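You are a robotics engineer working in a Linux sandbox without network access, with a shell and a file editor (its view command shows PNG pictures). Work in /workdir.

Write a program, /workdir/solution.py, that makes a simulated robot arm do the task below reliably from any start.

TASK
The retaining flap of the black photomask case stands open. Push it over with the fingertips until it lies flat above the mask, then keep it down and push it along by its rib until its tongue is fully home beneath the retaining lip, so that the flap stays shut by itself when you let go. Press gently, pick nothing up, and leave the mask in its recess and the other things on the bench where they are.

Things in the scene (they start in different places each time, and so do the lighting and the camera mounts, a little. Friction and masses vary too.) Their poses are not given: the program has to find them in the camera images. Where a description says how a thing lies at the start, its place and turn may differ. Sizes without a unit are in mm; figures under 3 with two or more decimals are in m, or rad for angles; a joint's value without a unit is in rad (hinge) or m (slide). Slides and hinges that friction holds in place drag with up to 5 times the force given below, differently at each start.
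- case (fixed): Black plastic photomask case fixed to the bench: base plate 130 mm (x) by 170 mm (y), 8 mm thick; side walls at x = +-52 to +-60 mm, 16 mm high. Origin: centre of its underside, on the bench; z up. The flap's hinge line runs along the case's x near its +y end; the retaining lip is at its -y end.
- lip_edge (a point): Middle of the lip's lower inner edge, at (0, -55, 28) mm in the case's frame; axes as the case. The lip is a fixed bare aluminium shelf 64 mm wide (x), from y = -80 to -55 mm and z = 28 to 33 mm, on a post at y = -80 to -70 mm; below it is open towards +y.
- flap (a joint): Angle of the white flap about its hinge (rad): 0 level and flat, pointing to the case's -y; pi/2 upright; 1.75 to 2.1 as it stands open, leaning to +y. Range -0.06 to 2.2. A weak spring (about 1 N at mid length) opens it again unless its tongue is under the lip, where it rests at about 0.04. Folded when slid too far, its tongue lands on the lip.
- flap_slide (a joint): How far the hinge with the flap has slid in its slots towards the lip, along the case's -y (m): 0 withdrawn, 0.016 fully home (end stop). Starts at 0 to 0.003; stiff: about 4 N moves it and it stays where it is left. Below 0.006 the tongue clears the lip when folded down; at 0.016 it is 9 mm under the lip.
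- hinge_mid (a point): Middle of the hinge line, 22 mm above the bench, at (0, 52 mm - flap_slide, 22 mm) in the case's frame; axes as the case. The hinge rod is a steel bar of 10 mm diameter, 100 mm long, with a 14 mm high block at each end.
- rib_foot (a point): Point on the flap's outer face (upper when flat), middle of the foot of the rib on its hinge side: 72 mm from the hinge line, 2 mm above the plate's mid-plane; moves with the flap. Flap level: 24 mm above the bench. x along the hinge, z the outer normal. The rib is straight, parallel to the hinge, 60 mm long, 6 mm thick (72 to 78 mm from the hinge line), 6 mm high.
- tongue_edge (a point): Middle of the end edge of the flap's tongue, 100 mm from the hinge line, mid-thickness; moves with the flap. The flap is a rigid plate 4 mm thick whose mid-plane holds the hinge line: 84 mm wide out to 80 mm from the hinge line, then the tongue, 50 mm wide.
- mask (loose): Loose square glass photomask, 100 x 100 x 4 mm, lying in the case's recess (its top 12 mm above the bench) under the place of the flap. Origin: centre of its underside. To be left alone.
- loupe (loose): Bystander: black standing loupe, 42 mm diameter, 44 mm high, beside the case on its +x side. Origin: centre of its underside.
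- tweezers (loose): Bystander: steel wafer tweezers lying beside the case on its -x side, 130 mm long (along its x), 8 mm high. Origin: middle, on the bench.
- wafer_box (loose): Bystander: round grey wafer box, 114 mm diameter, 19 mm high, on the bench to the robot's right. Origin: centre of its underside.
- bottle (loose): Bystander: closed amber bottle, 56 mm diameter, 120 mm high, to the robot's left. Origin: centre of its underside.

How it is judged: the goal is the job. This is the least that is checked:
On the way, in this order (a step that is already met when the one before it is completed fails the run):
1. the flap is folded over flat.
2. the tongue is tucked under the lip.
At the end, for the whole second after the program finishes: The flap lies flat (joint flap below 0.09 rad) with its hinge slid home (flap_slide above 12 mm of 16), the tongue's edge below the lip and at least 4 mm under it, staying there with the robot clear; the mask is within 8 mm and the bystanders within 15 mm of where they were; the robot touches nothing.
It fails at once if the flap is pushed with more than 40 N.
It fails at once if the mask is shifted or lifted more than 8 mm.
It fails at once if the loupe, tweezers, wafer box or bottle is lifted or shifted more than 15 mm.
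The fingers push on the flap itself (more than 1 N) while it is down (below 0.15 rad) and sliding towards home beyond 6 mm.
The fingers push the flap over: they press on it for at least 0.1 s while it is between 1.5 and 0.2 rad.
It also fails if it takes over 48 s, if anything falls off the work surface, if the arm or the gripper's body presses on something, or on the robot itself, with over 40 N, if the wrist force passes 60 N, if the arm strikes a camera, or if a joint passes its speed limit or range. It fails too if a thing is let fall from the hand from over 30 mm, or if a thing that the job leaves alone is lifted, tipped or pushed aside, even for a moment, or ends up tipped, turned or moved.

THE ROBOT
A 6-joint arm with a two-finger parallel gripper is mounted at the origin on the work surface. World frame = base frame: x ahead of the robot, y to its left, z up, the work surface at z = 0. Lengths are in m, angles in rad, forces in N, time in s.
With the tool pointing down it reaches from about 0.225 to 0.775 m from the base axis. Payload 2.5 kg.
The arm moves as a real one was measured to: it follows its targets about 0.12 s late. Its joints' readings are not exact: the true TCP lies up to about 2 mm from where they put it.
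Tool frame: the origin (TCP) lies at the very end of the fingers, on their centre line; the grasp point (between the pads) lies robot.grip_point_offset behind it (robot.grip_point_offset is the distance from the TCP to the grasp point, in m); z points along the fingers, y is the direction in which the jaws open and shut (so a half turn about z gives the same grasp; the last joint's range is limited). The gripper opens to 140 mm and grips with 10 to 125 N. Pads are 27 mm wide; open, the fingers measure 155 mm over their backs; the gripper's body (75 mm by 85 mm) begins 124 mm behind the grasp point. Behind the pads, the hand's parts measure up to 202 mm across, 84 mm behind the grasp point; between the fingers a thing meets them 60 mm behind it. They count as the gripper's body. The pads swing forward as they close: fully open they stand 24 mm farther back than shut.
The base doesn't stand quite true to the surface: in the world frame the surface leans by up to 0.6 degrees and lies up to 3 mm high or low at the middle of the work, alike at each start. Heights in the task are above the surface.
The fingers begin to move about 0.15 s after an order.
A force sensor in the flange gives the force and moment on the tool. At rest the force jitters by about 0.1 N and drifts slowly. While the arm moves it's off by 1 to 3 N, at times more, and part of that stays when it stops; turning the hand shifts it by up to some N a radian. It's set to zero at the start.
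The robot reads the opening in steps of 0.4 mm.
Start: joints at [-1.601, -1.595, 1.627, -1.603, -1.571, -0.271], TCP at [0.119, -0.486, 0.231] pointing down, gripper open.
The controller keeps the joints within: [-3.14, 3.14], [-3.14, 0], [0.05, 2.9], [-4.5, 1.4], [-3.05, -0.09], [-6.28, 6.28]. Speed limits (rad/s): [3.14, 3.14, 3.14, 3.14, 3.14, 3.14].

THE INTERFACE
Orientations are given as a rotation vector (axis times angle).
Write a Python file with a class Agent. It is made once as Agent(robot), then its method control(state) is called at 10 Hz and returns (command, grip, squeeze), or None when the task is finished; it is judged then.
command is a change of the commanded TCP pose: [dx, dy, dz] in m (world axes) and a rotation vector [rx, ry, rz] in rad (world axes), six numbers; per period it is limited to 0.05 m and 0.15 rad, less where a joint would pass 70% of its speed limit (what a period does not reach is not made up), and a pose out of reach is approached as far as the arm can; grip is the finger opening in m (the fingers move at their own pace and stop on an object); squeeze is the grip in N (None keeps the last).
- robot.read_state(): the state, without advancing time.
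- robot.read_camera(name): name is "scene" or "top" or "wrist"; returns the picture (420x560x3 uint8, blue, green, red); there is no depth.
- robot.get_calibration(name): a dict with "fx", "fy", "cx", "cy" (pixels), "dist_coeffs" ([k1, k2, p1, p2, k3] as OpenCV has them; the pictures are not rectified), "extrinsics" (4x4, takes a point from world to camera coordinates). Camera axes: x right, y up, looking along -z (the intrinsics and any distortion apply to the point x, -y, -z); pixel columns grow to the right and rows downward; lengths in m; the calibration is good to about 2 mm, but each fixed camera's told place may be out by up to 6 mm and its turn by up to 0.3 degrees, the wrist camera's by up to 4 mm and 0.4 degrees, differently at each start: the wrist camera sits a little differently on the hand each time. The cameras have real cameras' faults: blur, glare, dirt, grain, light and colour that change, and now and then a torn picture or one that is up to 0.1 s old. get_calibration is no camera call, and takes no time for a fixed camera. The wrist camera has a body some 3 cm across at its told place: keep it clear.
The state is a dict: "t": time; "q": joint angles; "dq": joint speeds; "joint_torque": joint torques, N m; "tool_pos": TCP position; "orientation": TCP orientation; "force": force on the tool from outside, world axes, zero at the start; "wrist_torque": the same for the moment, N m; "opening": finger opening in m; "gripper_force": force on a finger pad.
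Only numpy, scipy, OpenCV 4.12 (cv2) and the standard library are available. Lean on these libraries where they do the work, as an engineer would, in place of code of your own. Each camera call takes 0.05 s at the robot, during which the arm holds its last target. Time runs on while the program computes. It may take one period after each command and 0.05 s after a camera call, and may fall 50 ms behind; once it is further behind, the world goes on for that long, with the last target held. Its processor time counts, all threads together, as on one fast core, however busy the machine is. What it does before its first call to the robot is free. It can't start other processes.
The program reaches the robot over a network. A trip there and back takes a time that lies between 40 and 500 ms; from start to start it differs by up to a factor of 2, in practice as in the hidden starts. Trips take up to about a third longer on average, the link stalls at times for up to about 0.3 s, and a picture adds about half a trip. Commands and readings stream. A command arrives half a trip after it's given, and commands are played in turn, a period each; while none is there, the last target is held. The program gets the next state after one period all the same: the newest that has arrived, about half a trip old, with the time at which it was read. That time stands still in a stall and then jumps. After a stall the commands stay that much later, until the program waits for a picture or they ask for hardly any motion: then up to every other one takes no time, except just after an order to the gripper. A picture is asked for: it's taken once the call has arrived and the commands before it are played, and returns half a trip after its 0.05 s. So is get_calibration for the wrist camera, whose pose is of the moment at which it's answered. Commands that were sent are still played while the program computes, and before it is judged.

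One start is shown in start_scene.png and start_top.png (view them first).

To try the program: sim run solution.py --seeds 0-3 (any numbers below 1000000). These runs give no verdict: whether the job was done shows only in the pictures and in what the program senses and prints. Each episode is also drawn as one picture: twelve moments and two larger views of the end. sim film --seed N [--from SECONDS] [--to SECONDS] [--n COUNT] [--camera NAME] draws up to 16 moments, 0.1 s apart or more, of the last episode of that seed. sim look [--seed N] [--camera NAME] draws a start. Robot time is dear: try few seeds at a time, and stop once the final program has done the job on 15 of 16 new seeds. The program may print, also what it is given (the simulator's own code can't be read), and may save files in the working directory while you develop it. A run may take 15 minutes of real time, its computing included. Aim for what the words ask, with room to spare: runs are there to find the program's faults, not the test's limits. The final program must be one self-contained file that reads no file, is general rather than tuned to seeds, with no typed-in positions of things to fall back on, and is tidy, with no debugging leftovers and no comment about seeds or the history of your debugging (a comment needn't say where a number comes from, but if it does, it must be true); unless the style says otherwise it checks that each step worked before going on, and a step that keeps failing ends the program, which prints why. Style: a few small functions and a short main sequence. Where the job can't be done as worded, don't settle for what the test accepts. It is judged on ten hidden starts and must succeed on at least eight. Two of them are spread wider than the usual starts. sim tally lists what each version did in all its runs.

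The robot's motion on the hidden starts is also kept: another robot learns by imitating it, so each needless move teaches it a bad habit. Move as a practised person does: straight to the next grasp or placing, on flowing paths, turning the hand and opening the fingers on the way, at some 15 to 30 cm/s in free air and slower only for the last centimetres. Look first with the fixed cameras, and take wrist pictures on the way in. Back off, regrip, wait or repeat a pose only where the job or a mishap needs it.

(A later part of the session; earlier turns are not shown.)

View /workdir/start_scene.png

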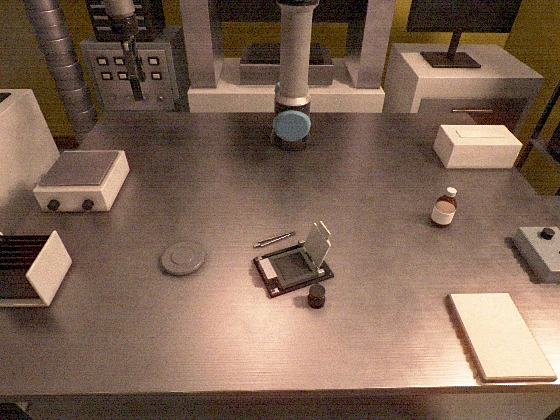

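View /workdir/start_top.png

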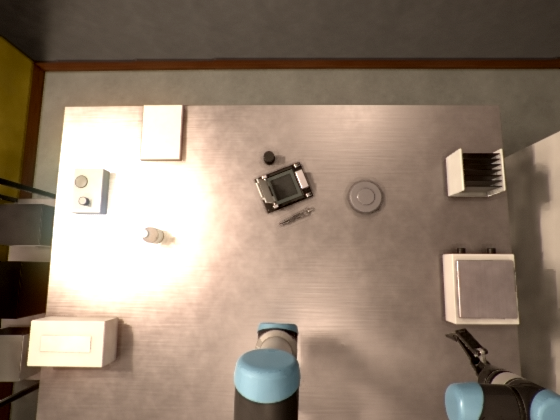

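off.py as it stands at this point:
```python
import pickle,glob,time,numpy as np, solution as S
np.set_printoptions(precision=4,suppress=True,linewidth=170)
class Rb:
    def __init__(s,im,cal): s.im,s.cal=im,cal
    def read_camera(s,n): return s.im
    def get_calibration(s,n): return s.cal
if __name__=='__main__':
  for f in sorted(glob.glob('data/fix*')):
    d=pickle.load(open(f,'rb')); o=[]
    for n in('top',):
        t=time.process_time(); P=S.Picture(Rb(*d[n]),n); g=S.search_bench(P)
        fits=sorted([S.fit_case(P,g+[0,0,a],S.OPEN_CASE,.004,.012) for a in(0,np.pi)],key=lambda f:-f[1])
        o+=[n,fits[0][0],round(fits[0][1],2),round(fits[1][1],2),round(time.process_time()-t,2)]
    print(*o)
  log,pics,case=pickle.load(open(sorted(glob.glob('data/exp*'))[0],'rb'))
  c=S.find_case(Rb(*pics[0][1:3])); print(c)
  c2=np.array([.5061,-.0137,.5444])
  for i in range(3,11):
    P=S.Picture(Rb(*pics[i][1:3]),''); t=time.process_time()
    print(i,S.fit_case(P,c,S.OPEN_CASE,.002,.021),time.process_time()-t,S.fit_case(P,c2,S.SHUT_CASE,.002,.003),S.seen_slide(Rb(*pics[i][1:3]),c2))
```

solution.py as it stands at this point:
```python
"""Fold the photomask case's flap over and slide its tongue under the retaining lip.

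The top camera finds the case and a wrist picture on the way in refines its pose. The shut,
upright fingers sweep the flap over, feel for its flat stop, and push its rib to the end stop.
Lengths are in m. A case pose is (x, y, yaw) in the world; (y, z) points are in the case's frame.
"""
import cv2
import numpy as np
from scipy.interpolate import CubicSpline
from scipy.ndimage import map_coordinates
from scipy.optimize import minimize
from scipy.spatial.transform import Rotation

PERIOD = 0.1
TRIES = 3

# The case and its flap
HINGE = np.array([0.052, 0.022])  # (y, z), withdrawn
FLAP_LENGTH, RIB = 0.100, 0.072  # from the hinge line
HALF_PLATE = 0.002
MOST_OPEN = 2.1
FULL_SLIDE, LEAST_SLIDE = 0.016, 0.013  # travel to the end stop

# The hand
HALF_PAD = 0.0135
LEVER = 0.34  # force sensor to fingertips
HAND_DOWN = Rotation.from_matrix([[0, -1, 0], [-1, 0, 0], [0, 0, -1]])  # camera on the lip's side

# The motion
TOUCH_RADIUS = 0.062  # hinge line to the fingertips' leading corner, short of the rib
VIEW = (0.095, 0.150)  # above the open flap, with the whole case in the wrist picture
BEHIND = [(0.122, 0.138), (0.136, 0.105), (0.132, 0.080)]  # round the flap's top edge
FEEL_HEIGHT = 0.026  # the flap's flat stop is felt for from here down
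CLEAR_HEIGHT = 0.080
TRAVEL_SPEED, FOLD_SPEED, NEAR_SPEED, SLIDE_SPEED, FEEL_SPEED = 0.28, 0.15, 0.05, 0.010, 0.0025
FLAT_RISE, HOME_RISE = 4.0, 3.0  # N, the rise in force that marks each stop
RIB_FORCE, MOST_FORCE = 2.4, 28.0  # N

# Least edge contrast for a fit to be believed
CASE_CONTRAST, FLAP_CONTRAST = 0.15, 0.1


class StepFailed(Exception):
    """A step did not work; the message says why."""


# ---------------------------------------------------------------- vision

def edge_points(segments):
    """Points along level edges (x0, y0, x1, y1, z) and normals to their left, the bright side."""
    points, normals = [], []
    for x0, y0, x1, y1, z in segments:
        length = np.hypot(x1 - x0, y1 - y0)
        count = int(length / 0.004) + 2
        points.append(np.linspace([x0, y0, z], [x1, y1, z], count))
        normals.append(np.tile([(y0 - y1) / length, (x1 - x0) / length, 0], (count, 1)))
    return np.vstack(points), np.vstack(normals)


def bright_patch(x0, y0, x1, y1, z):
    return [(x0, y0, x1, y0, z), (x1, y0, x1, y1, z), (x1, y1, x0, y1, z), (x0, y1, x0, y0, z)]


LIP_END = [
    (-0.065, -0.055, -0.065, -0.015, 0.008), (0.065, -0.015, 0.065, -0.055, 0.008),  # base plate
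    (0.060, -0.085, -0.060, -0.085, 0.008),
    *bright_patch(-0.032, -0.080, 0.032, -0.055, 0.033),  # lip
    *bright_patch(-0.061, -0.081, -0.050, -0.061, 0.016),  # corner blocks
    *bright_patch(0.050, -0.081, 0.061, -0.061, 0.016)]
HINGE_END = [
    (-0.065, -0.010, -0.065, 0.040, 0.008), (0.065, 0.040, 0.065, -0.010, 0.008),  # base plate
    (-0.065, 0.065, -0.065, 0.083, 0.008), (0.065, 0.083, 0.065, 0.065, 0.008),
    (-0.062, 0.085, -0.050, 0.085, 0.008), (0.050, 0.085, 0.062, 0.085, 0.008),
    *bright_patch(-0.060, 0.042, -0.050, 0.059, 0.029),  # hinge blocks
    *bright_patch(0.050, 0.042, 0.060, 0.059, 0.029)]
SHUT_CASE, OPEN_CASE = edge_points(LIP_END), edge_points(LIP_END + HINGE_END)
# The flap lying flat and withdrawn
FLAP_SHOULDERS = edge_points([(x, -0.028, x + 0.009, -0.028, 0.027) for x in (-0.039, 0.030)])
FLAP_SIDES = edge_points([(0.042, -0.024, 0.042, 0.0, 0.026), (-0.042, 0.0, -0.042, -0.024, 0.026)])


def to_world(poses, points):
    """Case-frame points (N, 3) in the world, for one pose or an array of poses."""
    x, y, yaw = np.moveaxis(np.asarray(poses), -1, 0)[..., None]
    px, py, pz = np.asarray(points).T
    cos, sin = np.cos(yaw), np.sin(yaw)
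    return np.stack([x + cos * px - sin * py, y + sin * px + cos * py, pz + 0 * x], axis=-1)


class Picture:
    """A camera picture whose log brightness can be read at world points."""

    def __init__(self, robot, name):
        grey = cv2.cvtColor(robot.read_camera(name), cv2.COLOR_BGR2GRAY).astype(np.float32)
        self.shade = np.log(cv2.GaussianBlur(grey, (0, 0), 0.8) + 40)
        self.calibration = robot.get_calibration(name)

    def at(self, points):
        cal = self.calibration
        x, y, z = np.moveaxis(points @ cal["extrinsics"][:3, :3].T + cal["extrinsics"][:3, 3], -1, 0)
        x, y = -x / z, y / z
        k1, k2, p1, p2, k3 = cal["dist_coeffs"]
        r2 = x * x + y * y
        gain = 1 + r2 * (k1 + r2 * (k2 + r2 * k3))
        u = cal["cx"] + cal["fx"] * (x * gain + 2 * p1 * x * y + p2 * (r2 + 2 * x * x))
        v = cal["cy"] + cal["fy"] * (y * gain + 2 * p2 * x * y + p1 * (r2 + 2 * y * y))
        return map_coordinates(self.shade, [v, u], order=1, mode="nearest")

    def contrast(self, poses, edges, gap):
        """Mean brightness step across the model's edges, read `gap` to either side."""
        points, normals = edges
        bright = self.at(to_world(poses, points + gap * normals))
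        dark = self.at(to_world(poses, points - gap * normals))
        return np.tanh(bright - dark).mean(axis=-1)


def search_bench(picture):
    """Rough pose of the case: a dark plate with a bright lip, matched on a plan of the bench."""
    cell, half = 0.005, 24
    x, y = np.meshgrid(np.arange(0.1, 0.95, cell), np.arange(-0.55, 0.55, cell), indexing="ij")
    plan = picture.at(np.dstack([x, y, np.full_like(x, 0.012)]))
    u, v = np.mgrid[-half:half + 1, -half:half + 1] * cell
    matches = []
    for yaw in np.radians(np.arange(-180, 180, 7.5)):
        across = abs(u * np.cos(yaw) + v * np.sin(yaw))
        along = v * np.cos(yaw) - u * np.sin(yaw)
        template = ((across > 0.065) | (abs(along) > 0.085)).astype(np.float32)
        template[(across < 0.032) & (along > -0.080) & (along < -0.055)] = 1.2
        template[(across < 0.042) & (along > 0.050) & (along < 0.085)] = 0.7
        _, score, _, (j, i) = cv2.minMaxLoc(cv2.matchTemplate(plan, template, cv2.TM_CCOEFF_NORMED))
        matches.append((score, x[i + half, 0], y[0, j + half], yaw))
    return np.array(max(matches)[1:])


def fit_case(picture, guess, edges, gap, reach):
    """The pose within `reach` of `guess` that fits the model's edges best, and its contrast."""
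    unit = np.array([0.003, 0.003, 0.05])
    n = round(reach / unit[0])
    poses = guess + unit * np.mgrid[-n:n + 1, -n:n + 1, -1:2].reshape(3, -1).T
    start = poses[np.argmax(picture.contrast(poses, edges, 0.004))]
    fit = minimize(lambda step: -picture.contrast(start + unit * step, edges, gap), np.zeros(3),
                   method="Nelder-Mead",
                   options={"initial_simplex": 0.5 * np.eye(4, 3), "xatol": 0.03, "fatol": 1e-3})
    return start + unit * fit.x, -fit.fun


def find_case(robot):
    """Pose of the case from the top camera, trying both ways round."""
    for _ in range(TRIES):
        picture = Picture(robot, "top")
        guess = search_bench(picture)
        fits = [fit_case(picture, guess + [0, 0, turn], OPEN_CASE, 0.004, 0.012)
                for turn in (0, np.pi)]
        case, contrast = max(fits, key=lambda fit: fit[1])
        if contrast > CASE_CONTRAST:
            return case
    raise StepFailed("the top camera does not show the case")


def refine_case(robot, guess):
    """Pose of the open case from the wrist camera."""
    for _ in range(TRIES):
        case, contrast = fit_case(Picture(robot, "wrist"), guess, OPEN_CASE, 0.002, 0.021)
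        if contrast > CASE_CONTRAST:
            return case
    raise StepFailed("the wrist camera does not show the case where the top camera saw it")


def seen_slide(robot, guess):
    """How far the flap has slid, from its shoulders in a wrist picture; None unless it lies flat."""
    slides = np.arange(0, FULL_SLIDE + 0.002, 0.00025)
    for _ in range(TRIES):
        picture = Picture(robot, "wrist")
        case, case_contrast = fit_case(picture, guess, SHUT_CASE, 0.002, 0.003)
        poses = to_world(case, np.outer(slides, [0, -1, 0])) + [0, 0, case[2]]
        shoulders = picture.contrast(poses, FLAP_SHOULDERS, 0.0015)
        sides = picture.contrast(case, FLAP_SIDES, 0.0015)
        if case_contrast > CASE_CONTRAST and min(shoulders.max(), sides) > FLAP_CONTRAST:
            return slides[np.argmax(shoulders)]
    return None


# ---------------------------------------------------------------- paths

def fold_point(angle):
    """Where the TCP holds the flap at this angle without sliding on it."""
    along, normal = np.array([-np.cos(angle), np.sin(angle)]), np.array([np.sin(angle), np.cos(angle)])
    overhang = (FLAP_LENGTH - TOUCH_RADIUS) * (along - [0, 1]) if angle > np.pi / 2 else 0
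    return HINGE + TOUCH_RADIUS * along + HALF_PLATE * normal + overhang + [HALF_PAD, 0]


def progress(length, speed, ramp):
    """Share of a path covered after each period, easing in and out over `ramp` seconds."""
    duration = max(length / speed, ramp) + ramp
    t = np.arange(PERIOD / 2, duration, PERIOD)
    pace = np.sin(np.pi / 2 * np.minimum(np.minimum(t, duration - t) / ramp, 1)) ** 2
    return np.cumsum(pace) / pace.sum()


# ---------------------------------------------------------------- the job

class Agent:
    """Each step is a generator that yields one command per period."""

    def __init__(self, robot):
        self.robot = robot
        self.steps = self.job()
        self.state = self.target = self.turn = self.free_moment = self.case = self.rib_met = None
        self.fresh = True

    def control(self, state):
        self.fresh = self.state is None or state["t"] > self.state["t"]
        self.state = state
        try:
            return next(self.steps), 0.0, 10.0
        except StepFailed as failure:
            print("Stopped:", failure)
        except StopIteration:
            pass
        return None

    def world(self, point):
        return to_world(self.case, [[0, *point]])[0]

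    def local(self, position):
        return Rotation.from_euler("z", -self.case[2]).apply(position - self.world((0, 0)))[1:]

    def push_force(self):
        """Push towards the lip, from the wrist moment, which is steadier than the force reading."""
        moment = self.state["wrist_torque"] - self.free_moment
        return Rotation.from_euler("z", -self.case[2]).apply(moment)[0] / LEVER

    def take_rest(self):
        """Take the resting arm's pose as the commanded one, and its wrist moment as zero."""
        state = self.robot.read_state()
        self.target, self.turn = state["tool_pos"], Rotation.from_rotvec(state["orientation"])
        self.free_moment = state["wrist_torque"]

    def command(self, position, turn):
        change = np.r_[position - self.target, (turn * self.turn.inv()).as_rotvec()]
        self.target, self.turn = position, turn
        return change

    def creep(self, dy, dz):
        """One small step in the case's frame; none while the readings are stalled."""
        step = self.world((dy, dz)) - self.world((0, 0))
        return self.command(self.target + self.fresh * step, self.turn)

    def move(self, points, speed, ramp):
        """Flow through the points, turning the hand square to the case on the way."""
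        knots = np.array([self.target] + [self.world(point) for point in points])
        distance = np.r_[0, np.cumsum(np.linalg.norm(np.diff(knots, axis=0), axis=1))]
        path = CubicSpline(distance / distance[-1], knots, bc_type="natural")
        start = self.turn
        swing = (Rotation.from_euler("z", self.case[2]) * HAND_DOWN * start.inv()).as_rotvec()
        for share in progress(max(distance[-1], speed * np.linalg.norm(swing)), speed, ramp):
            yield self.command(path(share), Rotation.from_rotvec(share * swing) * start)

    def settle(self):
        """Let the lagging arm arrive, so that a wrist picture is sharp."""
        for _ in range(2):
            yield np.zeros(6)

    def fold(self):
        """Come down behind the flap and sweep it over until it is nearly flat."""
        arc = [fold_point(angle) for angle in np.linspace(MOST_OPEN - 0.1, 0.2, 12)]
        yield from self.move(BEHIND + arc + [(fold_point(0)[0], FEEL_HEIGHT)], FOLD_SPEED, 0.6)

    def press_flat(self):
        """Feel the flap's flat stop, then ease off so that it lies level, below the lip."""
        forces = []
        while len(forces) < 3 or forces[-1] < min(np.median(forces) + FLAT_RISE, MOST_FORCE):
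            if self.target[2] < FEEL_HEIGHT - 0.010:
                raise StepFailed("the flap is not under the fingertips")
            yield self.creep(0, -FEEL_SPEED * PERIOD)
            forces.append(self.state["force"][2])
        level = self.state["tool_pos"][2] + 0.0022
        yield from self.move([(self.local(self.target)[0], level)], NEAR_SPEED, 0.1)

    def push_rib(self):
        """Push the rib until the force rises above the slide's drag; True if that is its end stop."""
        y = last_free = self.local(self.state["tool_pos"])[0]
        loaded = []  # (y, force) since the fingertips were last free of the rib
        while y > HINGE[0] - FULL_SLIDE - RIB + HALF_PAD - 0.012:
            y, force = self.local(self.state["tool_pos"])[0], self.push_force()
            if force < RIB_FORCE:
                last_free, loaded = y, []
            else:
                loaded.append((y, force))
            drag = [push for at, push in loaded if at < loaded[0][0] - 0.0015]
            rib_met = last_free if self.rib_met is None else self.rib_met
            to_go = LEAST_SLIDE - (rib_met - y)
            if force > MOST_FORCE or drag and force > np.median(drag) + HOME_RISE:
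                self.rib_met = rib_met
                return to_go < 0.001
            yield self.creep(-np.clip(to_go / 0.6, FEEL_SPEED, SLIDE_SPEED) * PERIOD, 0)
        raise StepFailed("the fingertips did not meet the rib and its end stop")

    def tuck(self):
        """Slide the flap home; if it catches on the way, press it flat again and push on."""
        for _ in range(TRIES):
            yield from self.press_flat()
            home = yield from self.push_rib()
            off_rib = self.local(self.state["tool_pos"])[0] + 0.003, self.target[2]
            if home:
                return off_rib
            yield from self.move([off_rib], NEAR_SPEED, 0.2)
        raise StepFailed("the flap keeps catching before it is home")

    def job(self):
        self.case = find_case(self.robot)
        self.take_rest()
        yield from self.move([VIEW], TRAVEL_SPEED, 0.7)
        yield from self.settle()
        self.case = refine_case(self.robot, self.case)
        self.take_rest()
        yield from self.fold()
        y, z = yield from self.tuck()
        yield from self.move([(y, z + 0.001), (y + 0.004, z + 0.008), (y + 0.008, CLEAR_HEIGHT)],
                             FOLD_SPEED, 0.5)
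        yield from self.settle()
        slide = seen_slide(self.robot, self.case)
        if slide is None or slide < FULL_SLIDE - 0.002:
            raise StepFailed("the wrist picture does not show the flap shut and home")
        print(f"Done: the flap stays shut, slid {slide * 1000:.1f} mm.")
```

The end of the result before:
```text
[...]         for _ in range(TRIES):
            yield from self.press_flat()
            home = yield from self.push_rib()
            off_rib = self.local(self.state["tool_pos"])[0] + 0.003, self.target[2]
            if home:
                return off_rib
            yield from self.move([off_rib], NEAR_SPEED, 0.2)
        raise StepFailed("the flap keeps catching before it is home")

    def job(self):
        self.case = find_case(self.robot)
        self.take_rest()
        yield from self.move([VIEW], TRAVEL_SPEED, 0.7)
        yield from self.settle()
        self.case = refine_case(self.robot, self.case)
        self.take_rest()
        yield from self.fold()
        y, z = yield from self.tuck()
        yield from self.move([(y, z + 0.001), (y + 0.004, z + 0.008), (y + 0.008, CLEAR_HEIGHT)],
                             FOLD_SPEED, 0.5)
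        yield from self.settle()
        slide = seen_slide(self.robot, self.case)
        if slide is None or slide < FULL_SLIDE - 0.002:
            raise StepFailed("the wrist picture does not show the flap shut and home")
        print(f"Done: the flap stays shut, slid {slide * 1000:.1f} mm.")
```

```bash
cd /workdir; python3 - <<'E'
s=open('solution.py').read()
old=s[s.index('            to_go = LEAST_SLIDE'):s.index('        raise StepFailed("the fingertips did not meet')]
s=s.replace(old,'''            if force > MOST_FORCE or drag and force > np.median(drag) + HOME_RISE:
                self.rib_met = rib_met
                return rib_met - y > LEAST_SLIDE - 0.001
            # Readings come late, so slow down by where the commands already sent will lead.
            to_go = LEAST_SLIDE - (rib_met - self.local(self.target)[0] - force / STIFFNESS)
            yield self.creep(-np.clip(to_go / 0.2, FEEL_SPEED, SLIDE_SPEED) * PERIOD, 0)
''')
s=s.replace("HAND_DOWN =","STIFFNESS = 8000.0  # N/m, sideways at the fingertips\nHAND_DOWN =",1)
open('solution.py','w').write(s)
E
rm pics/look_*; for s in $(seq 500 547); do sim look --seed $s --camera top; done | awk '{print $2}' > looks.txt
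cat > off3.py <<'E'
from off import *
import cv2
cal=pickle.load(open(sorted(glob.glob('data/fix*'))[0],'rb'))['top'][1]
o=[];res=[]
for f in open('looks.txt').read().split():
    P=S.Picture(Rb(cv2.imread(f),cal),''); g=S.search_bench(P)
    fits=sorted([S.fit_case(P,g+[0,0,a],S.OPEN_CASE,.004,.012) for a in(0,np.pi)],key=lambda f:-f[1])
    res.append([*fits[0][0],fits[0][1],fits[0][1]-fits[1][1]])
    y,x=np.mgrid[-.11:.12:.001,-.08:.08:.001]
    o.append(np.clip(np.exp(P.at(S.to_world(fits[0][0],np.c_[x.ravel(),y.ravel(),0*x.ravel()+.02]))).reshape(x.shape)-40,0,255).astype('u1'))
res=np.array(res); print(res.min(0),res.max(0)); print(np.sort(res[:,3])[:6],np.sort(res[:,4])[:6])
cv2.imwrite('z.png',np.vstack([np.hstack(o[i:i+12]) for i in range(0,48,12)]))
E
python3 off3.py
```

View /workdir/z.png

```text
[ 0.4398 -0.3686 -1.2624  0.0556  0.0036] [0.6988 0.1937 0.5852 0.455  0.2348]
[0.0556 0.1352 0.1905 0.2393 0.2402 0.246 ] [0.0036 0.0457 0.0875 0.0932 0.0992 0.1016]
```

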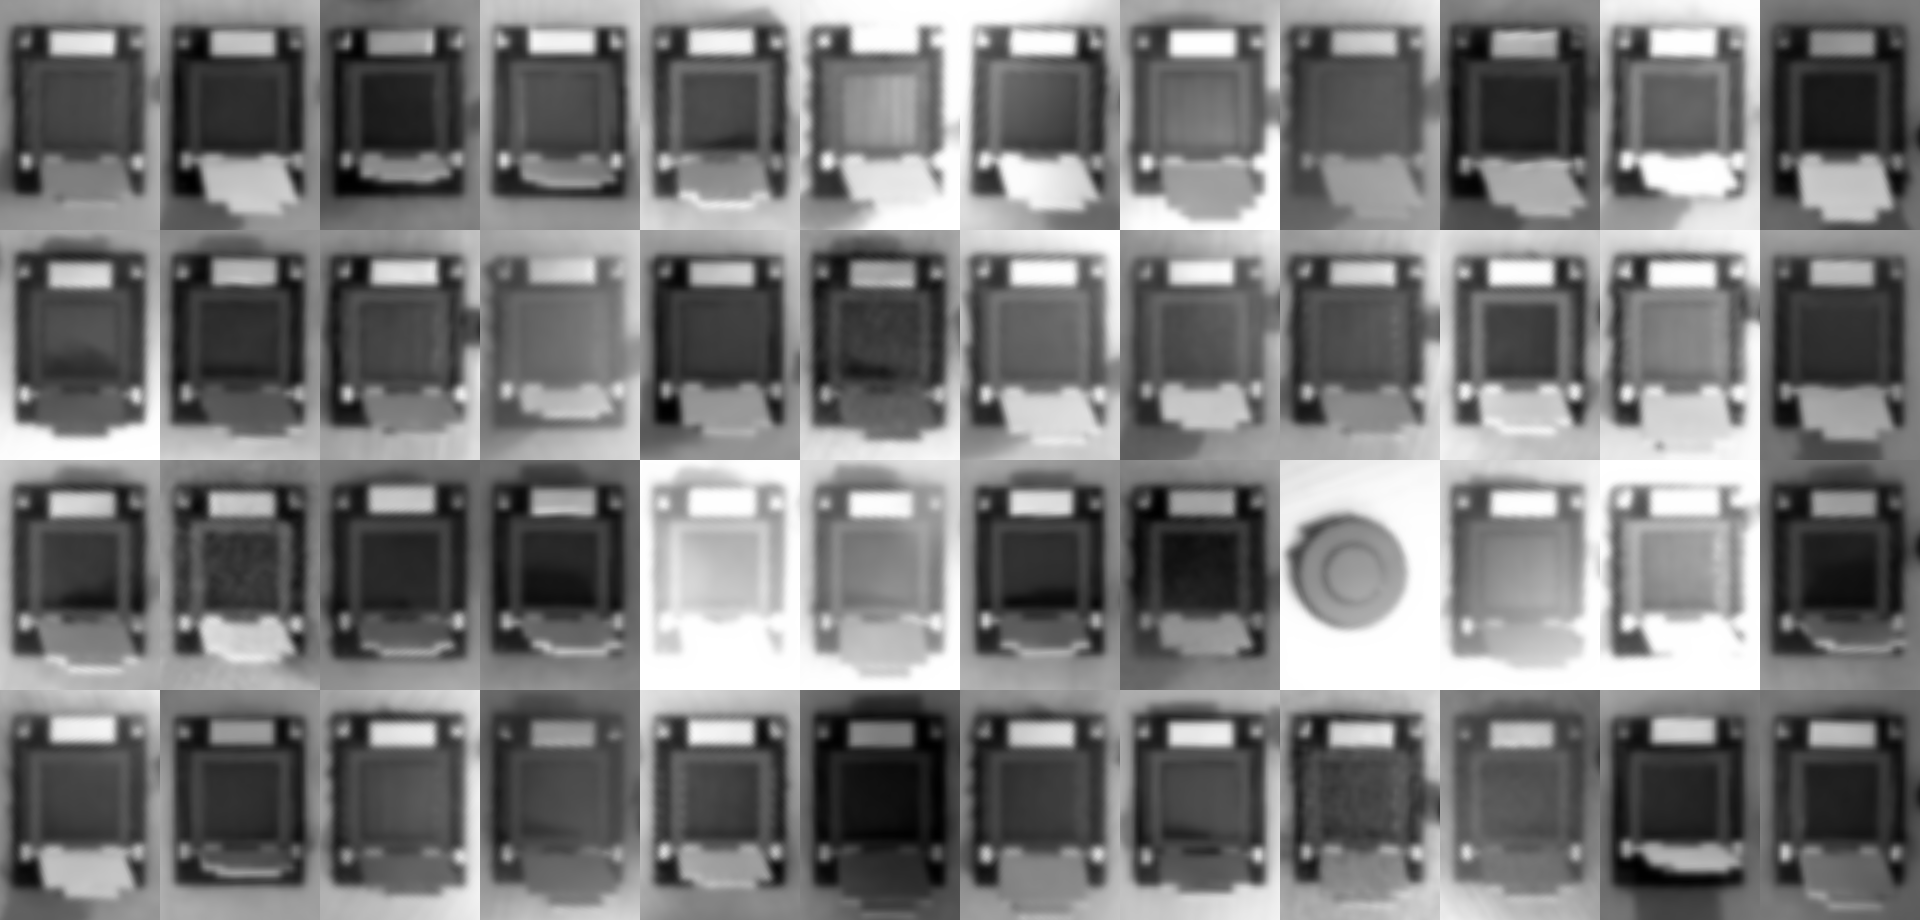

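```bash
cd /workdir; python3 - <<'E'
s=open('solution.py').read()
s=s.replace('''    def contrast(self, poses, edges, gap):
        """Mean brightness step across the model's edges, read `gap` to either side."""
''','''    def steps(self, poses, edges, gap):
        """Brightness step across the model's edge at each of its points, `gap` to either side."""
''').replace("        return np.tanh(bright - dark).mean(axis=-1)\n",'''        return np.tanh(bright - dark)

    def contrast(self, poses, edges, gap):
        return self.steps(poses, edges, gap).mean(axis=-1)

    def agreement(self, pose, edges, gap):
        """How evenly the edges show, from -1 to 1, however much glare has paled them."""
        steps = self.steps(pose, edges, gap)
        return steps.mean() / np.sqrt(np.mean(steps ** 2) + 0.05 ** 2)
''')
a=s.index('def search_bench');b=s.index('def fit_case')
s=s[:a]+'''def search_bench(picture):
    """Rough poses of the likeliest dark plates with a bright lip on a plan of the bench."""
    cell, half = 0.005, 24
    x, y = np.meshgrid(np.arange(0.1, 0.95, cell), np.arange(-0.55, 0.55, cell), indexing="ij")
    plan = picture.at(np.dstack([x, y, np.full_like(x, 0.012)]))
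    u, v = np.mgrid[-half:half + 1, -half:half + 1] * cell
    yaws, matches = np.radians(np.arange(-180, 180, 7.5)), []
    for yaw in yaws:
        across = abs(u * np.cos(yaw) + v * np.sin(yaw))
        along = v * np.cos(yaw) - u * np.sin(yaw)
        template = ((across > 0.065) | (abs(along) > 0.085)).astype(np.float32)
        template[(across < 0.032) & (along > -0.080) & (along < -0.055)] = 1.2
        template[(across < 0.042) & (along > 0.050) & (along < 0.085)] = 0.7
        matches.append(cv2.matchTemplate(fine_detail(plan), fine_detail(template), cv2.TM_CCOEFF_NORMED))
    best = np.max(matches, axis=0)
    peaks = sorted(np.argwhere(best == maximum_filter(best, half)), key=lambda at: -best[tuple(at)])
    return [np.array([x[i + half, 0], y[0, j + half], yaws[np.argmax([m[i, j] for m in matches])]])
            for i, j in peaks[:3]]


'''+s[b:]
s=s.replace("def search_bench",'''def fine_detail(image):
    return image - cv2.GaussianBlur(image, (0, 0), 5)


def search_bench''')
s=s.replace("plan = picture.at(np.dstack([x, y, np.full_like(x, 0.012)]))","plan = fine_detail(picture.at(np.dstack([x, y, np.full_like(x, 0.012)])))").replace("matchTemplate(fine_detail(plan),","matchTemplate(plan,")
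s=s.replace("import map_coordinates","import map_coordinates, maximum_filter")
s=s.replace("best, and its contrast.","best, and its agreement.").replace("    return start + unit * fit.x, -fit.fun\n","    pose = start + unit * fit.x\n    return pose, picture.agreement(pose, edges, gap)\n")
a=s.index('        guess = search_bench(picture)');b=s.index('    raise StepFailed("the top camera does')
s=s[:a]+'''        for guess in search_bench(picture):
            fits = [fit_case(picture, guess + [0, 0, turn], OPEN_CASE, 0.004, 0.012)
                    for turn in (0, np.pi)]
            case, agreement = max(fits, key=lambda fit: fit[1])
            if agreement > LEAST_AGREEMENT:
                return case
'''+s[b:]
s=s.replace('''case, contrast = fit_case(Picture(robot, "wrist"), guess, OPEN_CASE, 0.002, 0.021)
        if contrast > CASE_CONTRAST:''','''case, agreement = fit_case(Picture(robot, "wrist"), guess, OPEN_CASE, 0.002, 0.021)
        if agreement > LEAST_AGREEMENT:''')
a=s.index('        case, case_contrast');b=s.index('    return None\n\n\n# ---')
s=s[:a]+'''        case, agreement = fit_case(picture, guess, SHUT_CASE, 0.002, 0.003)
        poses = to_world(case, np.outer(slides, [0, -1, 0])) + [0, 0, case[2]]
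        best = np.argmax(picture.contrast(poses, FLAP_SHOULDERS, 0.0015))
        if min(agreement, picture.agreement(poses[best], FLAP_SHOULDERS, 0.0015),
               picture.agreement(case, FLAP_SIDES, 0.0015)) > LEAST_AGREEMENT:
            return slides[best]
'''+s[b:]
s=s.replace("# Least edge contrast for a fit to be believed\nCASE_CONTRAST, FLAP_CONTRAST = 0.15, 0.1","LEAST_AGREEMENT = 0.65  # for an edge fit to be believed")
open('solution.py','w').write(s)
E
cat > off3.py <<'E'
from off import *
import cv2
cal=pickle.load(open(sorted(glob.glob('data/fix*'))[0],'rb'))['top'][1]
o=[];res=[]
for f in open('looks.txt').read().split():
    t=time.process_time(); P=S.Picture(Rb(cv2.imread(f),cal),''); G=S.search_bench(P); t=time.process_time()-t
    F=[sorted([S.fit_case(P,g+[0,0,a],S.OPEN_CASE,.004,.012) for a in(0,np.pi)],key=lambda f:-f[1]) for g in G]
    res.append([*F[0][0][0],F[0][0][1],F[0][1][1],F[0][0][1]-F[0][1][1],max(F[1][0][1],F[2][0][1]),t])
res=np.array(res); print('x y yaw agree flipped margin other t\n',res.min(0),'\n',res.max(0)); print(np.sort(res[:,3])[:6],np.sort(res[:,5])[:6])
for f in sorted(glob.glob('data/run*')):
    log,pics,c=pickle.load(open(f,'rb')); P=S.Picture(Rb(*pics[1][1:]),''); Q=S.Picture(Rb(*pics[-1][1:]),'')
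    k,a=S.fit_case(Q,c,S.SHUT_CASE,.002,.003)
    print('open %.2f  off by 45mm %.2f flipped %.2f shut %.2f sides %.2f'%(S.fit_case(P,c+[.01,.01,.03],S.OPEN_CASE,.002,.021)[1],S.fit_case(P,c+[0,.045,0],S.OPEN_CASE,.002,.021)[1],S.fit_case(P,c+[0,0,np.pi],S.OPEN_CASE,.002,.021)[1],a,Q.agreement(k,S.FLAP_SIDES,.0015)),S.seen_slide(Rb(*pics[1][1:]),c),S.seen_slide(Rb(*pics[-1][1:]),c))
E
python3 off3.py
```

```text
x y yaw agree flipped margin other t
 [ 0.4398 -0.1434 -0.6071  0.6975  0.4286  0.0058  0.3315  0.0319] 
 [0.6988 0.1937 0.5852 0.8942 0.7651 0.3857 0.617  0.0497]
[0.6975 0.7365 0.7458 0.7515 0.7522 0.7531] [0.0058 0.0104 0.0512 0.0709 0.0966 0.1017]
open 0.81  off by 45mm 0.28 flipped 0.64 shut 0.82 sides 0.98 None 0.01625
open 0.83  off by 45mm 0.39 flipped 0.68 shut 0.85 sides 0.99 None 0.0155
open 0.81  off by 45mm 0.29 flipped 0.63 shut 0.91 sides 0.99 None 0.01675
open 0.78  off by 45mm 0.33 flipped 0.63 shut 0.83 sides 0.98 None 0.01625
open 0.82  off by 45mm 0.39 flipped 0.63 shut 0.89 sides 0.99 None 0.0165
open 0.84  off by 45mm 0.41 flipped 0.67 shut 0.88 sides 0.99 None 0.0155
open 0.84  off by 45mm 0.36 flipped 0.67 shut 0.86 sides 0.97 None 0.01625
open 0.82  off by 45mm 0.40 flipped 0.66 shut 0.90 sides -0.41 None None
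open 0.82  off by 45mm 0.33 flipped 0.63 shut 0.88 sides 0.99 None 0.01625
open 0.80  off by 45mm 0.31 flipped 0.61 shut 0.92 sides 0.99 None 0.01725
open 0.82  off by 45mm 0.40 flipped 0.66 shut 0.84 sides 0.98 None 0.0155
open 0.81  off by 45mm 0.29 flipped 0.63 shut 0.91 sides 0.99 None 0.01675
```

```bash
cd /workdir; cat > off4.py <<'E'
from off import *
import cv2
cal=pickle.load(open(sorted(glob.glob('data/fix*'))[0],'rb'))['top'][1]
D=[(cv2.imread(f),cal) for f in open('looks.txt').read().split()]+[pickle.load(open(f,'rb'))['top'] for f in glob.glob('data/fix*')]
res=[]
for d in D:
    P=S.Picture(Rb(*d),''); G=S.search_bench(P)
    F=[S.fit_case(P,g+[0,0,a],S.OPEN_CASE,.004,.012) for g in G for a in(0,np.pi)]
    if np.cos(F[0][0][2])<0: print('template flipped'); F[:2]=F[1::-1]
    res.append([[P.contrast(p,S.OPEN_CASE,.004),a,P.contrast(p,S.SHUT_CASE,.004),P.agreement(p,S.SHUT_CASE,.004)] for p,a in F])
res=np.array(res)
for i,n in enumerate(['contrast','agree','lip-end contrast','lip-end agree']):
    r=res[:,:,i]; print(n,'true min',r[:,0].min().round(2),'flip ratio',np.sort(r[:,1]/r[:,0])[-4:],'other ratio',np.sort(r[:,2:].max(1)/r[:,0])[-4:])
E
python3 off4.py
```

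```text
contrast true min 0.14 flip ratio [0.6971 0.7029 0.718  0.74  ] other ratio [0.5023 0.5075 0.5131 0.5999]
agree true min 0.7 flip ratio [0.9181 0.9319 0.9861 0.9924] other ratio [0.7365 0.7512 0.7765 0.7855]
lip-end contrast true min 0.15 flip ratio [0.6813 0.6929 0.7004 0.7662] other ratio [0.8521 0.8623 0.9073 0.9373]
lip-end agree true min 0.64 flip ratio [0.9514 1.0158 1.0745 1.0751] other ratio [0.999  1.0122 1.0262 1.099 ]
```

```bash
cd /workdir; python3 - <<'E'
s=open('solution.py').read()
a=s.index('        for guess in search_bench(picture):');b=s.index('    raise StepFailed("the top camera does')
s=s[:a]+'''        fits = [fit_case(picture, guess + [0, 0, turn], OPEN_CASE, 0.004, 0.012)
                for guess in search_bench(picture) for turn in (0, np.pi)]
        case, agreement = max(fits, key=lambda fit: picture.contrast(fit[0], OPEN_CASE, 0.004))
        if agreement > LEAST_AGREEMENT:
            return case
'''+s[b:]
s=s.replace("LEAST_AGREEMENT = 0.65","LEAST_AGREEMENT = 0.6").replace("trying both ways round.","trying each likely spot both ways round.")
s=s.replace('''def bright_patch(x0, y0, x1, y1, z):
''','''def bright_patch(x0, y0, x1, y1, z):
    """The four edges of a level rectangle that is brighter than its surroundings."""
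''').replace('''def fine_detail(image):
''','''def fine_detail(image):
    """The image without its broad shading."""
''').replace("    yaws, matches =","    yaws, matches =")
open('solution.py','w').write(s)
E
python3 - <<'E'
import sys; sys.path.insert(0,'/workdir')
import os; os.chdir('/workdir')
from off import *
import cv2
cal=pickle.load(open(sorted(glob.glob('data/fix*'))[0],'rb'))['top'][1]
r=np.array([S.find_case(Rb(cv2.imread(f),cal)) for f in open('looks.txt').read().split()]); print(r.min(0),r.max(0))
E
sim run solution.py --seeds 1000-1007 | grep -v drawn
```

```text
[ 0.4398 -0.1434 -0.6071] [0.6988 0.1937 0.5852]
seed 1000: ran (16.37 s, 0.12 s of it while the program computed)
  peaks (forces smoothed over 0.04 s; joint_speed as a share of its limit): {'wrist_N': 15.33, 'joint_speed': 0.32}
  printed:
    Done: the flap stays shut, slid 15.8 mm.
seed 1001: ran (16.36 s, 0.3 s of it while the program computed)
  peaks (forces smoothed over 0.04 s; joint_speed as a share of its limit): {'wrist_N': 18.04, 'joint_speed': 0.25}
  printed:
    Done: the flap stays shut, slid 16.5 mm.
seed 1002: ran (15.66 s, 0.12 s of it while the program computed)
  peaks (forces smoothed over 0.04 s; joint_speed as a share of its limit): {'wrist_N': 17.5, 'joint_speed': 0.28}
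  printed:
    Done: the flap stays shut, slid 16.2 mm.
seed 1003: ran (15.62 s, 0.11 s of it while the program computed)
  peaks (forces smoothed over 0.04 s; joint_speed as a share of its limit): {'wrist_N': 16.49, 'joint_speed': 0.29}
  printed:
    Done: the flap stays shut, slid 16.2 mm.
seed 1004: ran (15.95 s, 0.12 s of it while the program computed)
  peaks (forces smoothed over 0.04 s; joint_speed as a share of its limit): {'wrist_N': 12.45, 'joint_speed': 0.31}
  printed:
    Done: the flap stays shut, slid 16.5 mm.
seed 1005: ran (15.89 s, 0.13 s of it while the program computed)
  peaks (forces smoothed over 0.04 s; joint_speed as a share of its limit): {'wrist_N': 17.86, 'joint_speed': 0.29}
  printed:
    Done: the flap stays shut, slid 15.8 mm.
seed 1006: ran (16.17 s, 0.12 s of it while the program computed)
  peaks (forces smoothed over 0.04 s; joint_speed as a share of its limit): {'wrist_N': 18.48, 'joint_speed': 0.34}
  printed:
    Done: the flap stays shut, slid 17.0 mm.
seed 1007: ran (14.98 s, 0.11 s of it while the program computed)
  peaks (forces smoothed over 0.04 s; joint_speed as a share of its limit): {'wrist_N': 19.15, 'joint_speed': 0.33}
  printed:
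    Done: the flap stays shut, slid 16.2 mm.
8 run
```

```bash
cd /workdir; sim run solution.py --seeds 1008-1015 | grep -v drawn; python3 - <<'E'
import cv2,glob,numpy as np
fs=[glob.glob(f'/workdir/pics/film_*_{s}.png') for s in range(1000,1016)]; print([len(f) for f in fs])
ims=[cv2.imread(f[-1]) for f in fs if f]
o=[i[675+120:675+330,120:480] for i in ims]
while len(o)%4: o.append(o[0]*0)
cv2.imwrite('/workdir/z.png',np.vstack([np.hstack(o[i:i+4]) for i in range(0,len(o),4)]))
E
sim tally; cat solution.py | sed -n 1,200p
```

View /workdir/z.png

```text
seed 1008: ran (15.33 s, 0.12 s of it while the program computed)
  peaks (forces smoothed over 0.04 s; joint_speed as a share of its limit): {'wrist_N': 15.3, 'joint_speed': 0.26}
  printed:
    Done: the flap stays shut, slid 16.2 mm.
seed 1009: ran (15.03 s, 0.14 s of it while the program computed)
  peaks (forces smoothed over 0.04 s; joint_speed as a share of its limit): {'wrist_N': 17.29, 'joint_speed': 0.29}
  printed:
    Done: the flap stays shut, slid 16.2 mm.
seed 1010: ran (16.06 s, 0.13 s of it while the program computed)
  peaks (forces smoothed over 0.04 s; joint_speed as a share of its limit): {'wrist_N': 17.91, 'joint_speed': 0.25}
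  printed:
    Done: the flap stays shut, slid 16.5 mm.
seed 1011: ran (16.15 s, 0.11 s of it while the program computed)
  peaks (forces smoothed over 0.04 s; joint_speed as a share of its limit): {'wrist_N': 18.33, 'joint_speed': 0.32}
  printed:
    Done: the flap stays shut, slid 16.5 mm.
seed 1012: ran (16.21 s, 0.09 s of it while the program computed)
  peaks (forces smoothed over 0.04 s; joint_speed as a share of its limit): {'wrist_N': 18.75, 'joint_speed': 0.22}
  printed:
    Done: the flap stays shut, slid 16.2 mm.
seed 1013: ran (15.91 s, 0.17 s of it while the program computed)
  peaks (forces smoothed over 0.04 s; joint_speed as a share of its limit): {'wrist_N': 17.1, 'joint_speed': 0.24}
  printed:
    Done: the flap stays shut, slid 15.5 mm.
seed 1014: ran (15.24 s, 0.14 s of it while the program computed)
  peaks (forces smoothed over 0.04 s; joint_speed as a share of its limit): {'wrist_N': 17.2, 'joint_speed': 0.26}
  printed:
    Done: the flap stays shut, slid 16.2 mm.
seed 1015: ran (15.78 s, 0.12 s of it while the program computed)
  peaks (forces smoothed over 0.04 s; joint_speed as a share of its limit): {'wrist_N': 12.42, 'joint_speed': 0.3}
  printed:
    Done: the flap stays shut, slid 16.5 mm.
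8 run
[1, 1, 1, 1, 1, 1, 1, 1, 1, 1, 1, 1, 1, 1, 1, 1]
version 1, probe.py: 12 runs, on seeds 0-11; peak wrist force 0 N, highest fall 0 mm, largest shift of a thing to be left alone 0 mm
version 2, exp.py: 1 runs, on seeds 1; peak wrist force 26 N, highest fall 0 mm, largest shift of a thing to be left alone 0 mm
version 3, dbg.py: 3 runs, on seeds 2-4; peak wrist force 18 N, highest fall 0 mm, largest shift of a thing to be left alone 0 mm
version 4, reach.py: 1 runs, on seeds 3; peak wrist force 1 N, highest fall 0 mm, largest shift of a thing to be left alone 0 mm
version 5, dbg.py: 7 runs, on seeds 5-11; peak wrist force 18 N, highest fall 0 mm, largest shift of a thing to be left alone 0 mm
version 6, dbg.py: 1 runs, on seeds 9; peak wrist force 19 N, highest fall 0 mm, largest shift of a thing to be left alone 0 mm
version 7, jam.py: 1 runs, on seeds 4; peak wrist force 29 N, highest fall 0 mm, largest shift of a thing to be left alone 0 mm
version 8, solution.py as it stands: 16 runs, on seeds 1000-1015; peak wrist force 19 N, highest fall 0 mm, largest shift of a thing to be left alone 0 mm
"""Fold the photomask case's flap over and slide its tongue under the retaining lip.

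The top camera finds the case and a wrist picture on the way in refines its pose. The shut,
upright fingers sweep the flap over, feel for its flat stop, and push its rib to the end stop.
Lengths are in m. A case pose is (x, y, yaw) in the world; (y, z) points are in the case's frame.
"""
import cv2
import numpy as np
from scipy.interpolate import CubicSpline
from scipy.ndimage import map_coordinates, maximum_filter
from scipy.optimize import minimize
from scipy.spatial.transform import Rotation

PERIOD = 0.1
TRIES = 3

# The case and its flap
HINGE = np.array([0.052, 0.022])  # (y, z), withdrawn
FLAP_LENGTH, RIB = 0.100, 0.072  # from the hinge line
HALF_PLATE = 0.002
MOST_OPEN = 2.1
FULL_SLIDE, LEAST_SLIDE = 0.016, 0.013  # travel to the end stop

# The hand
HALF_PAD = 0.0135
LEVER = 0.34  # force sensor to fingertips
STIFFNESS = 8000.0  # N/m, sideways at the fingertips
HAND_DOWN = Rotation.from_matrix([[0, -1, 0], [-1, 0, 0], [0, 0, -1]])  # camera on the lip's side

# The motion
TOUCH_RADIUS = 0.062  # hinge line to the fingertips' leading corner, short of the rib
VIEW = (0.095, 0.150)  # above the open flap, with the whole case in the wrist picture
BEHIND = [(0.122, 0.138), (0.136, 0.105), (0.132, 0.080)]  # round the flap's top edge
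FEEL_HEIGHT = 0.026  # the flap's flat stop is felt for from here down
CLEAR_HEIGHT = 0.080
TRAVEL_SPEED, FOLD_SPEED, NEAR_SPEED, SLIDE_SPEED, FEEL_SPEED = 0.28, 0.15, 0.05, 0.010, 0.0025
FLAT_RISE, HOME_RISE = 4.0, 3.0  # N, the rise in force that marks each stop
RIB_FORCE, MOST_FORCE = 2.4, 28.0  # N

LEAST_AGREEMENT = 0.6  # for an edge fit to be believed


class StepFailed(Exception):
    """A step did not work; the message says why."""


# ---------------------------------------------------------------- vision

def edge_points(segments):
    """Points along level edges (x0, y0, x1, y1, z) and normals to their left, the bright side."""
    points, normals = [], []
    for x0, y0, x1, y1, z in segments:
        length = np.hypot(x1 - x0, y1 - y0)
        count = int(length / 0.004) + 2
        points.append(np.linspace([x0, y0, z], [x1, y1, z], count))
        normals.append(np.tile([(y0 - y1) / length, (x1 - x0) / length, 0], (count, 1)))
    return np.vstack(points), np.vstack(normals)


def bright_patch(x0, y0, x1, y1, z):
    """The four edges of a level rectangle that is brighter than its surroundings."""
    return [(x0, y0, x1, y0, z), (x1, y0, x1, y1, z), (x1, y1, x0, y1, z), (x0, y1, x0, y0, z)]


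LIP_END = [
    (-0.065, -0.055, -0.065, -0.015, 0.008), (0.065, -0.015, 0.065, -0.055, 0.008),  # base plate
    (0.060, -0.085, -0.060, -0.085, 0.008),
    *bright_patch(-0.032, -0.080, 0.032, -0.055, 0.033),  # lip
    *bright_patch(-0.061, -0.081, -0.050, -0.061, 0.016),  # corner blocks
    *bright_patch(0.050, -0.081, 0.061, -0.061, 0.016)]
HINGE_END = [
    (-0.065, -0.010, -0.065, 0.040, 0.008), (0.065, 0.040, 0.065, -0.010, 0.008),  # base plate
    (-0.065, 0.065, -0.065, 0.083, 0.008), (0.065, 0.083, 0.065, 0.065, 0.008),
    (-0.062, 0.085, -0.050, 0.085, 0.008), (0.050, 0.085, 0.062, 0.085, 0.008),
    *bright_patch(-0.060, 0.042, -0.050, 0.059, 0.029),  # hinge blocks
    *bright_patch(0.050, 0.042, 0.060, 0.059, 0.029)]
SHUT_CASE, OPEN_CASE = edge_points(LIP_END), edge_points(LIP_END + HINGE_END)
# The flap lying flat and withdrawn
FLAP_SHOULDERS = edge_points([(x, -0.028, x + 0.009, -0.028, 0.027) for x in (-0.039, 0.030)])
FLAP_SIDES = edge_points([(0.042, -0.024, 0.042, 0.0, 0.026), (-0.042, 0.0, -0.042, -0.024, 0.026)])


def to_world(poses, points):
    """Case-frame points (N, 3) in the world, for one pose or an array of poses."""
    x, y, yaw = np.moveaxis(np.asarray(poses), -1, 0)[..., None]
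    px, py, pz = np.asarray(points).T
    cos, sin = np.cos(yaw), np.sin(yaw)
    return np.stack([x + cos * px - sin * py, y + sin * px + cos * py, pz + 0 * x], axis=-1)


class Picture:
    """A camera picture whose log brightness can be read at world points."""

    def __init__(self, robot, name):
        grey = cv2.cvtColor(robot.read_camera(name), cv2.COLOR_BGR2GRAY).astype(np.float32)
        self.shade = np.log(cv2.GaussianBlur(grey, (0, 0), 0.8) + 40)
        self.calibration = robot.get_calibration(name)

    def at(self, points):
        cal = self.calibration
        x, y, z = np.moveaxis(points @ cal["extrinsics"][:3, :3].T + cal["extrinsics"][:3, 3], -1, 0)
        x, y = -x / z, y / z
        k1, k2, p1, p2, k3 = cal["dist_coeffs"]
        r2 = x * x + y * y
        gain = 1 + r2 * (k1 + r2 * (k2 + r2 * k3))
        u = cal["cx"] + cal["fx"] * (x * gain + 2 * p1 * x * y + p2 * (r2 + 2 * x * x))
        v = cal["cy"] + cal["fy"] * (y * gain + 2 * p2 * x * y + p1 * (r2 + 2 * y * y))
        return map_coordinates(self.shade, [v, u], order=1, mode="nearest")

    def steps(self, poses, edges, gap):
        """Brightness step across the model's edge at each of its points, `gap` to either side."""
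        points, normals = edges
        bright = self.at(to_world(poses, points + gap * normals))
        dark = self.at(to_world(poses, points - gap * normals))
        return np.tanh(bright - dark)

    def contrast(self, poses, edges, gap):
        return self.steps(poses, edges, gap).mean(axis=-1)

    def agreement(self, pose, edges, gap):
        """How evenly the edges show, from -1 to 1, however much glare has paled them."""
        steps = self.steps(pose, edges, gap)
        return steps.mean() / np.sqrt(np.mean(steps ** 2) + 0.05 ** 2)


def fine_detail(image):
    """The image without its broad shading."""
    return image - cv2.GaussianBlur(image, (0, 0), 5)


def search_bench(picture):
    """Rough poses of the likeliest dark plates with a bright lip on a plan of the bench."""
    cell, half = 0.005, 24
    x, y = np.meshgrid(np.arange(0.1, 0.95, cell), np.arange(-0.55, 0.55, cell), indexing="ij")
    plan = fine_detail(picture.at(np.dstack([x, y, np.full_like(x, 0.012)])))
    u, v = np.mgrid[-half:half + 1, -half:half + 1] * cell
    yaws, matches = np.radians(np.arange(-180, 180, 7.5)), []
    for yaw in yaws:
        across = abs(u * np.cos(yaw) + v * np.sin(yaw))
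        along = v * np.cos(yaw) - u * np.sin(yaw)
        template = ((across > 0.065) | (abs(along) > 0.085)).astype(np.float32)
        template[(across < 0.032) & (along > -0.080) & (along < -0.055)] = 1.2
        template[(across < 0.042) & (along > 0.050) & (along < 0.085)] = 0.7
        matches.append(cv2.matchTemplate(plan, fine_detail(template), cv2.TM_CCOEFF_NORMED))
    best = np.max(matches, axis=0)
    peaks = sorted(np.argwhere(best == maximum_filter(best, half)), key=lambda at: -best[tuple(at)])
    return [np.array([x[i + half, 0], y[0, j + half], yaws[np.argmax([m[i, j] for m in matches])]])
            for i, j in peaks[:3]]


def fit_case(picture, guess, edges, gap, reach):
    """The pose within `reach` of `guess` that fits the model's edges best, and its agreement."""
    unit = np.array([0.003, 0.003, 0.05])
    n = round(reach / unit[0])
    poses = guess + unit * np.mgrid[-n:n + 1, -n:n + 1, -1:2].reshape(3, -1).T
    start = poses[np.argmax(picture.contrast(poses, edges, 0.004))]
    fit = minimize(lambda step: -picture.contrast(start + unit * step, edges, gap), np.zeros(3),
                   method="Nelder-Mead",
                   options={"initial_simplex": 0.5 * np.eye(4, 3), "xatol": 0.03, "fatol": 1e-3})
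    pose = start + unit * fit.x
    return pose, picture.agreement(pose, edges, gap)


def find_case(robot):
    """Pose of the case from the top camera, trying each likely spot both ways round."""
    for _ in range(TRIES):
        picture = Picture(robot, "top")
        fits = [fit_case(picture, guess + [0, 0, turn], OPEN_CASE, 0.004, 0.012)
                for guess in search_bench(picture) for turn in (0, np.pi)]
        case, agreement = max(fits, key=lambda fit: picture.contrast(fit[0], OPEN_CASE, 0.004))
        if agreement > LEAST_AGREEMENT:
            return case
    raise StepFailed("the top camera does not show the case")


def refine_case(robot, guess):
    """Pose of the open case from the wrist camera."""
    for _ in range(TRIES):
        case, agreement = fit_case(Picture(robot, "wrist"), guess, OPEN_CASE, 0.002, 0.021)
        if agreement > LEAST_AGREEMENT:
            return case
    raise StepFailed("the wrist camera does not show the case where the top camera saw it")


def seen_slide(robot, guess):
    """How far the flap has slid, from its shoulders in a wrist picture; None unless it lies flat."""
    slides = np.arange(0, FULL_SLIDE + 0.002, 0.00025)
    for _ in range(TRIES):
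        picture = Picture(robot, "wrist")
        case, agreement = fit_case(picture, guess, SHUT_CASE, 0.002, 0.003)
        poses = to_world(case, np.outer(slides, [0, -1, 0])) + [0, 0, case[2]]
        best = np.argmax(picture.contrast(poses, FLAP_SHOULDERS, 0.0015))
        if min(agreement, picture.agreement(poses[best], FLAP_SHOULDERS, 0.0015),
               picture.agreement(case, FLAP_SIDES, 0.0015)) > LEAST_AGREEMENT:
            return slides[best]
    return None


# ---------------------------------------------------------------- paths
```

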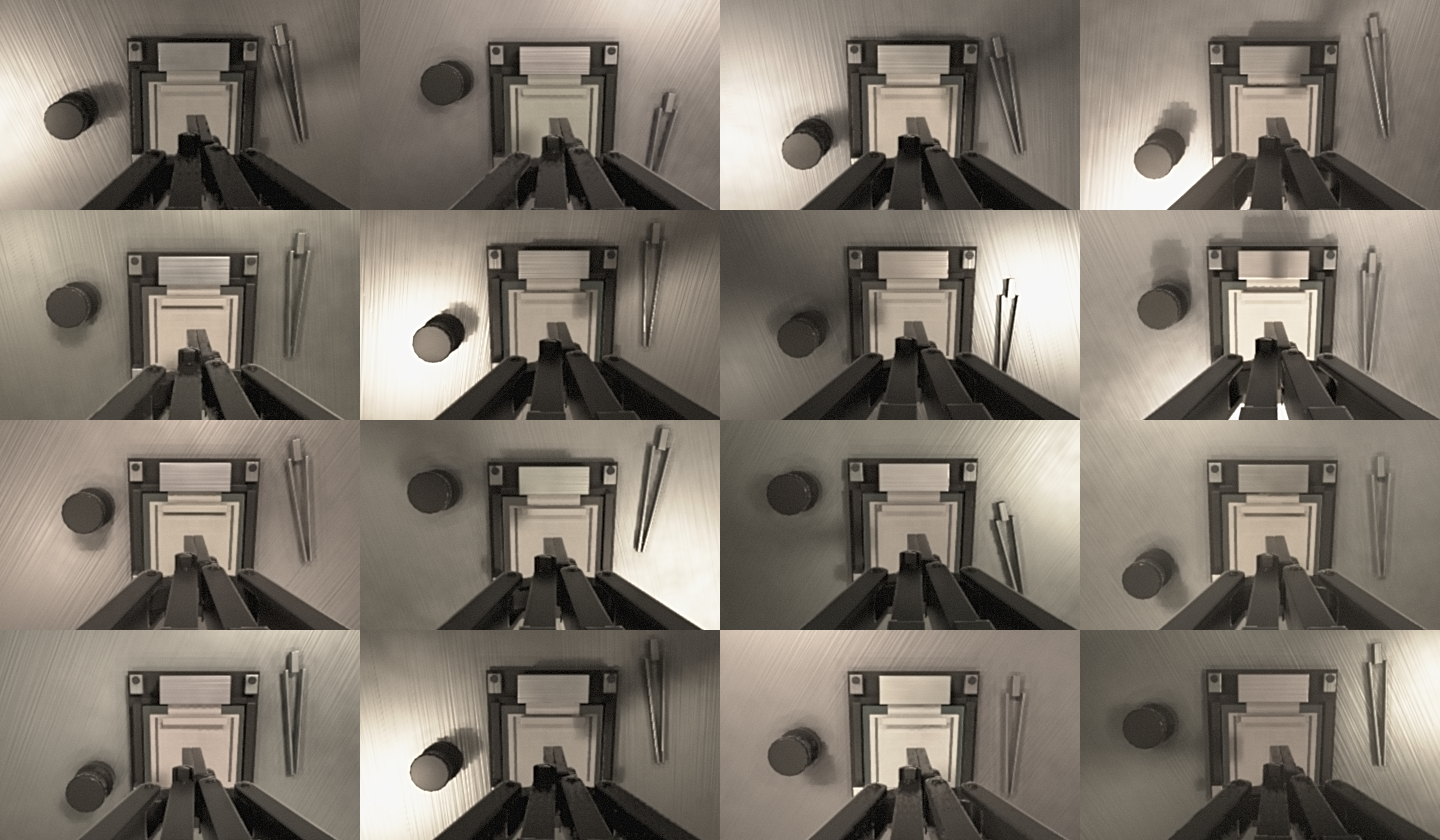

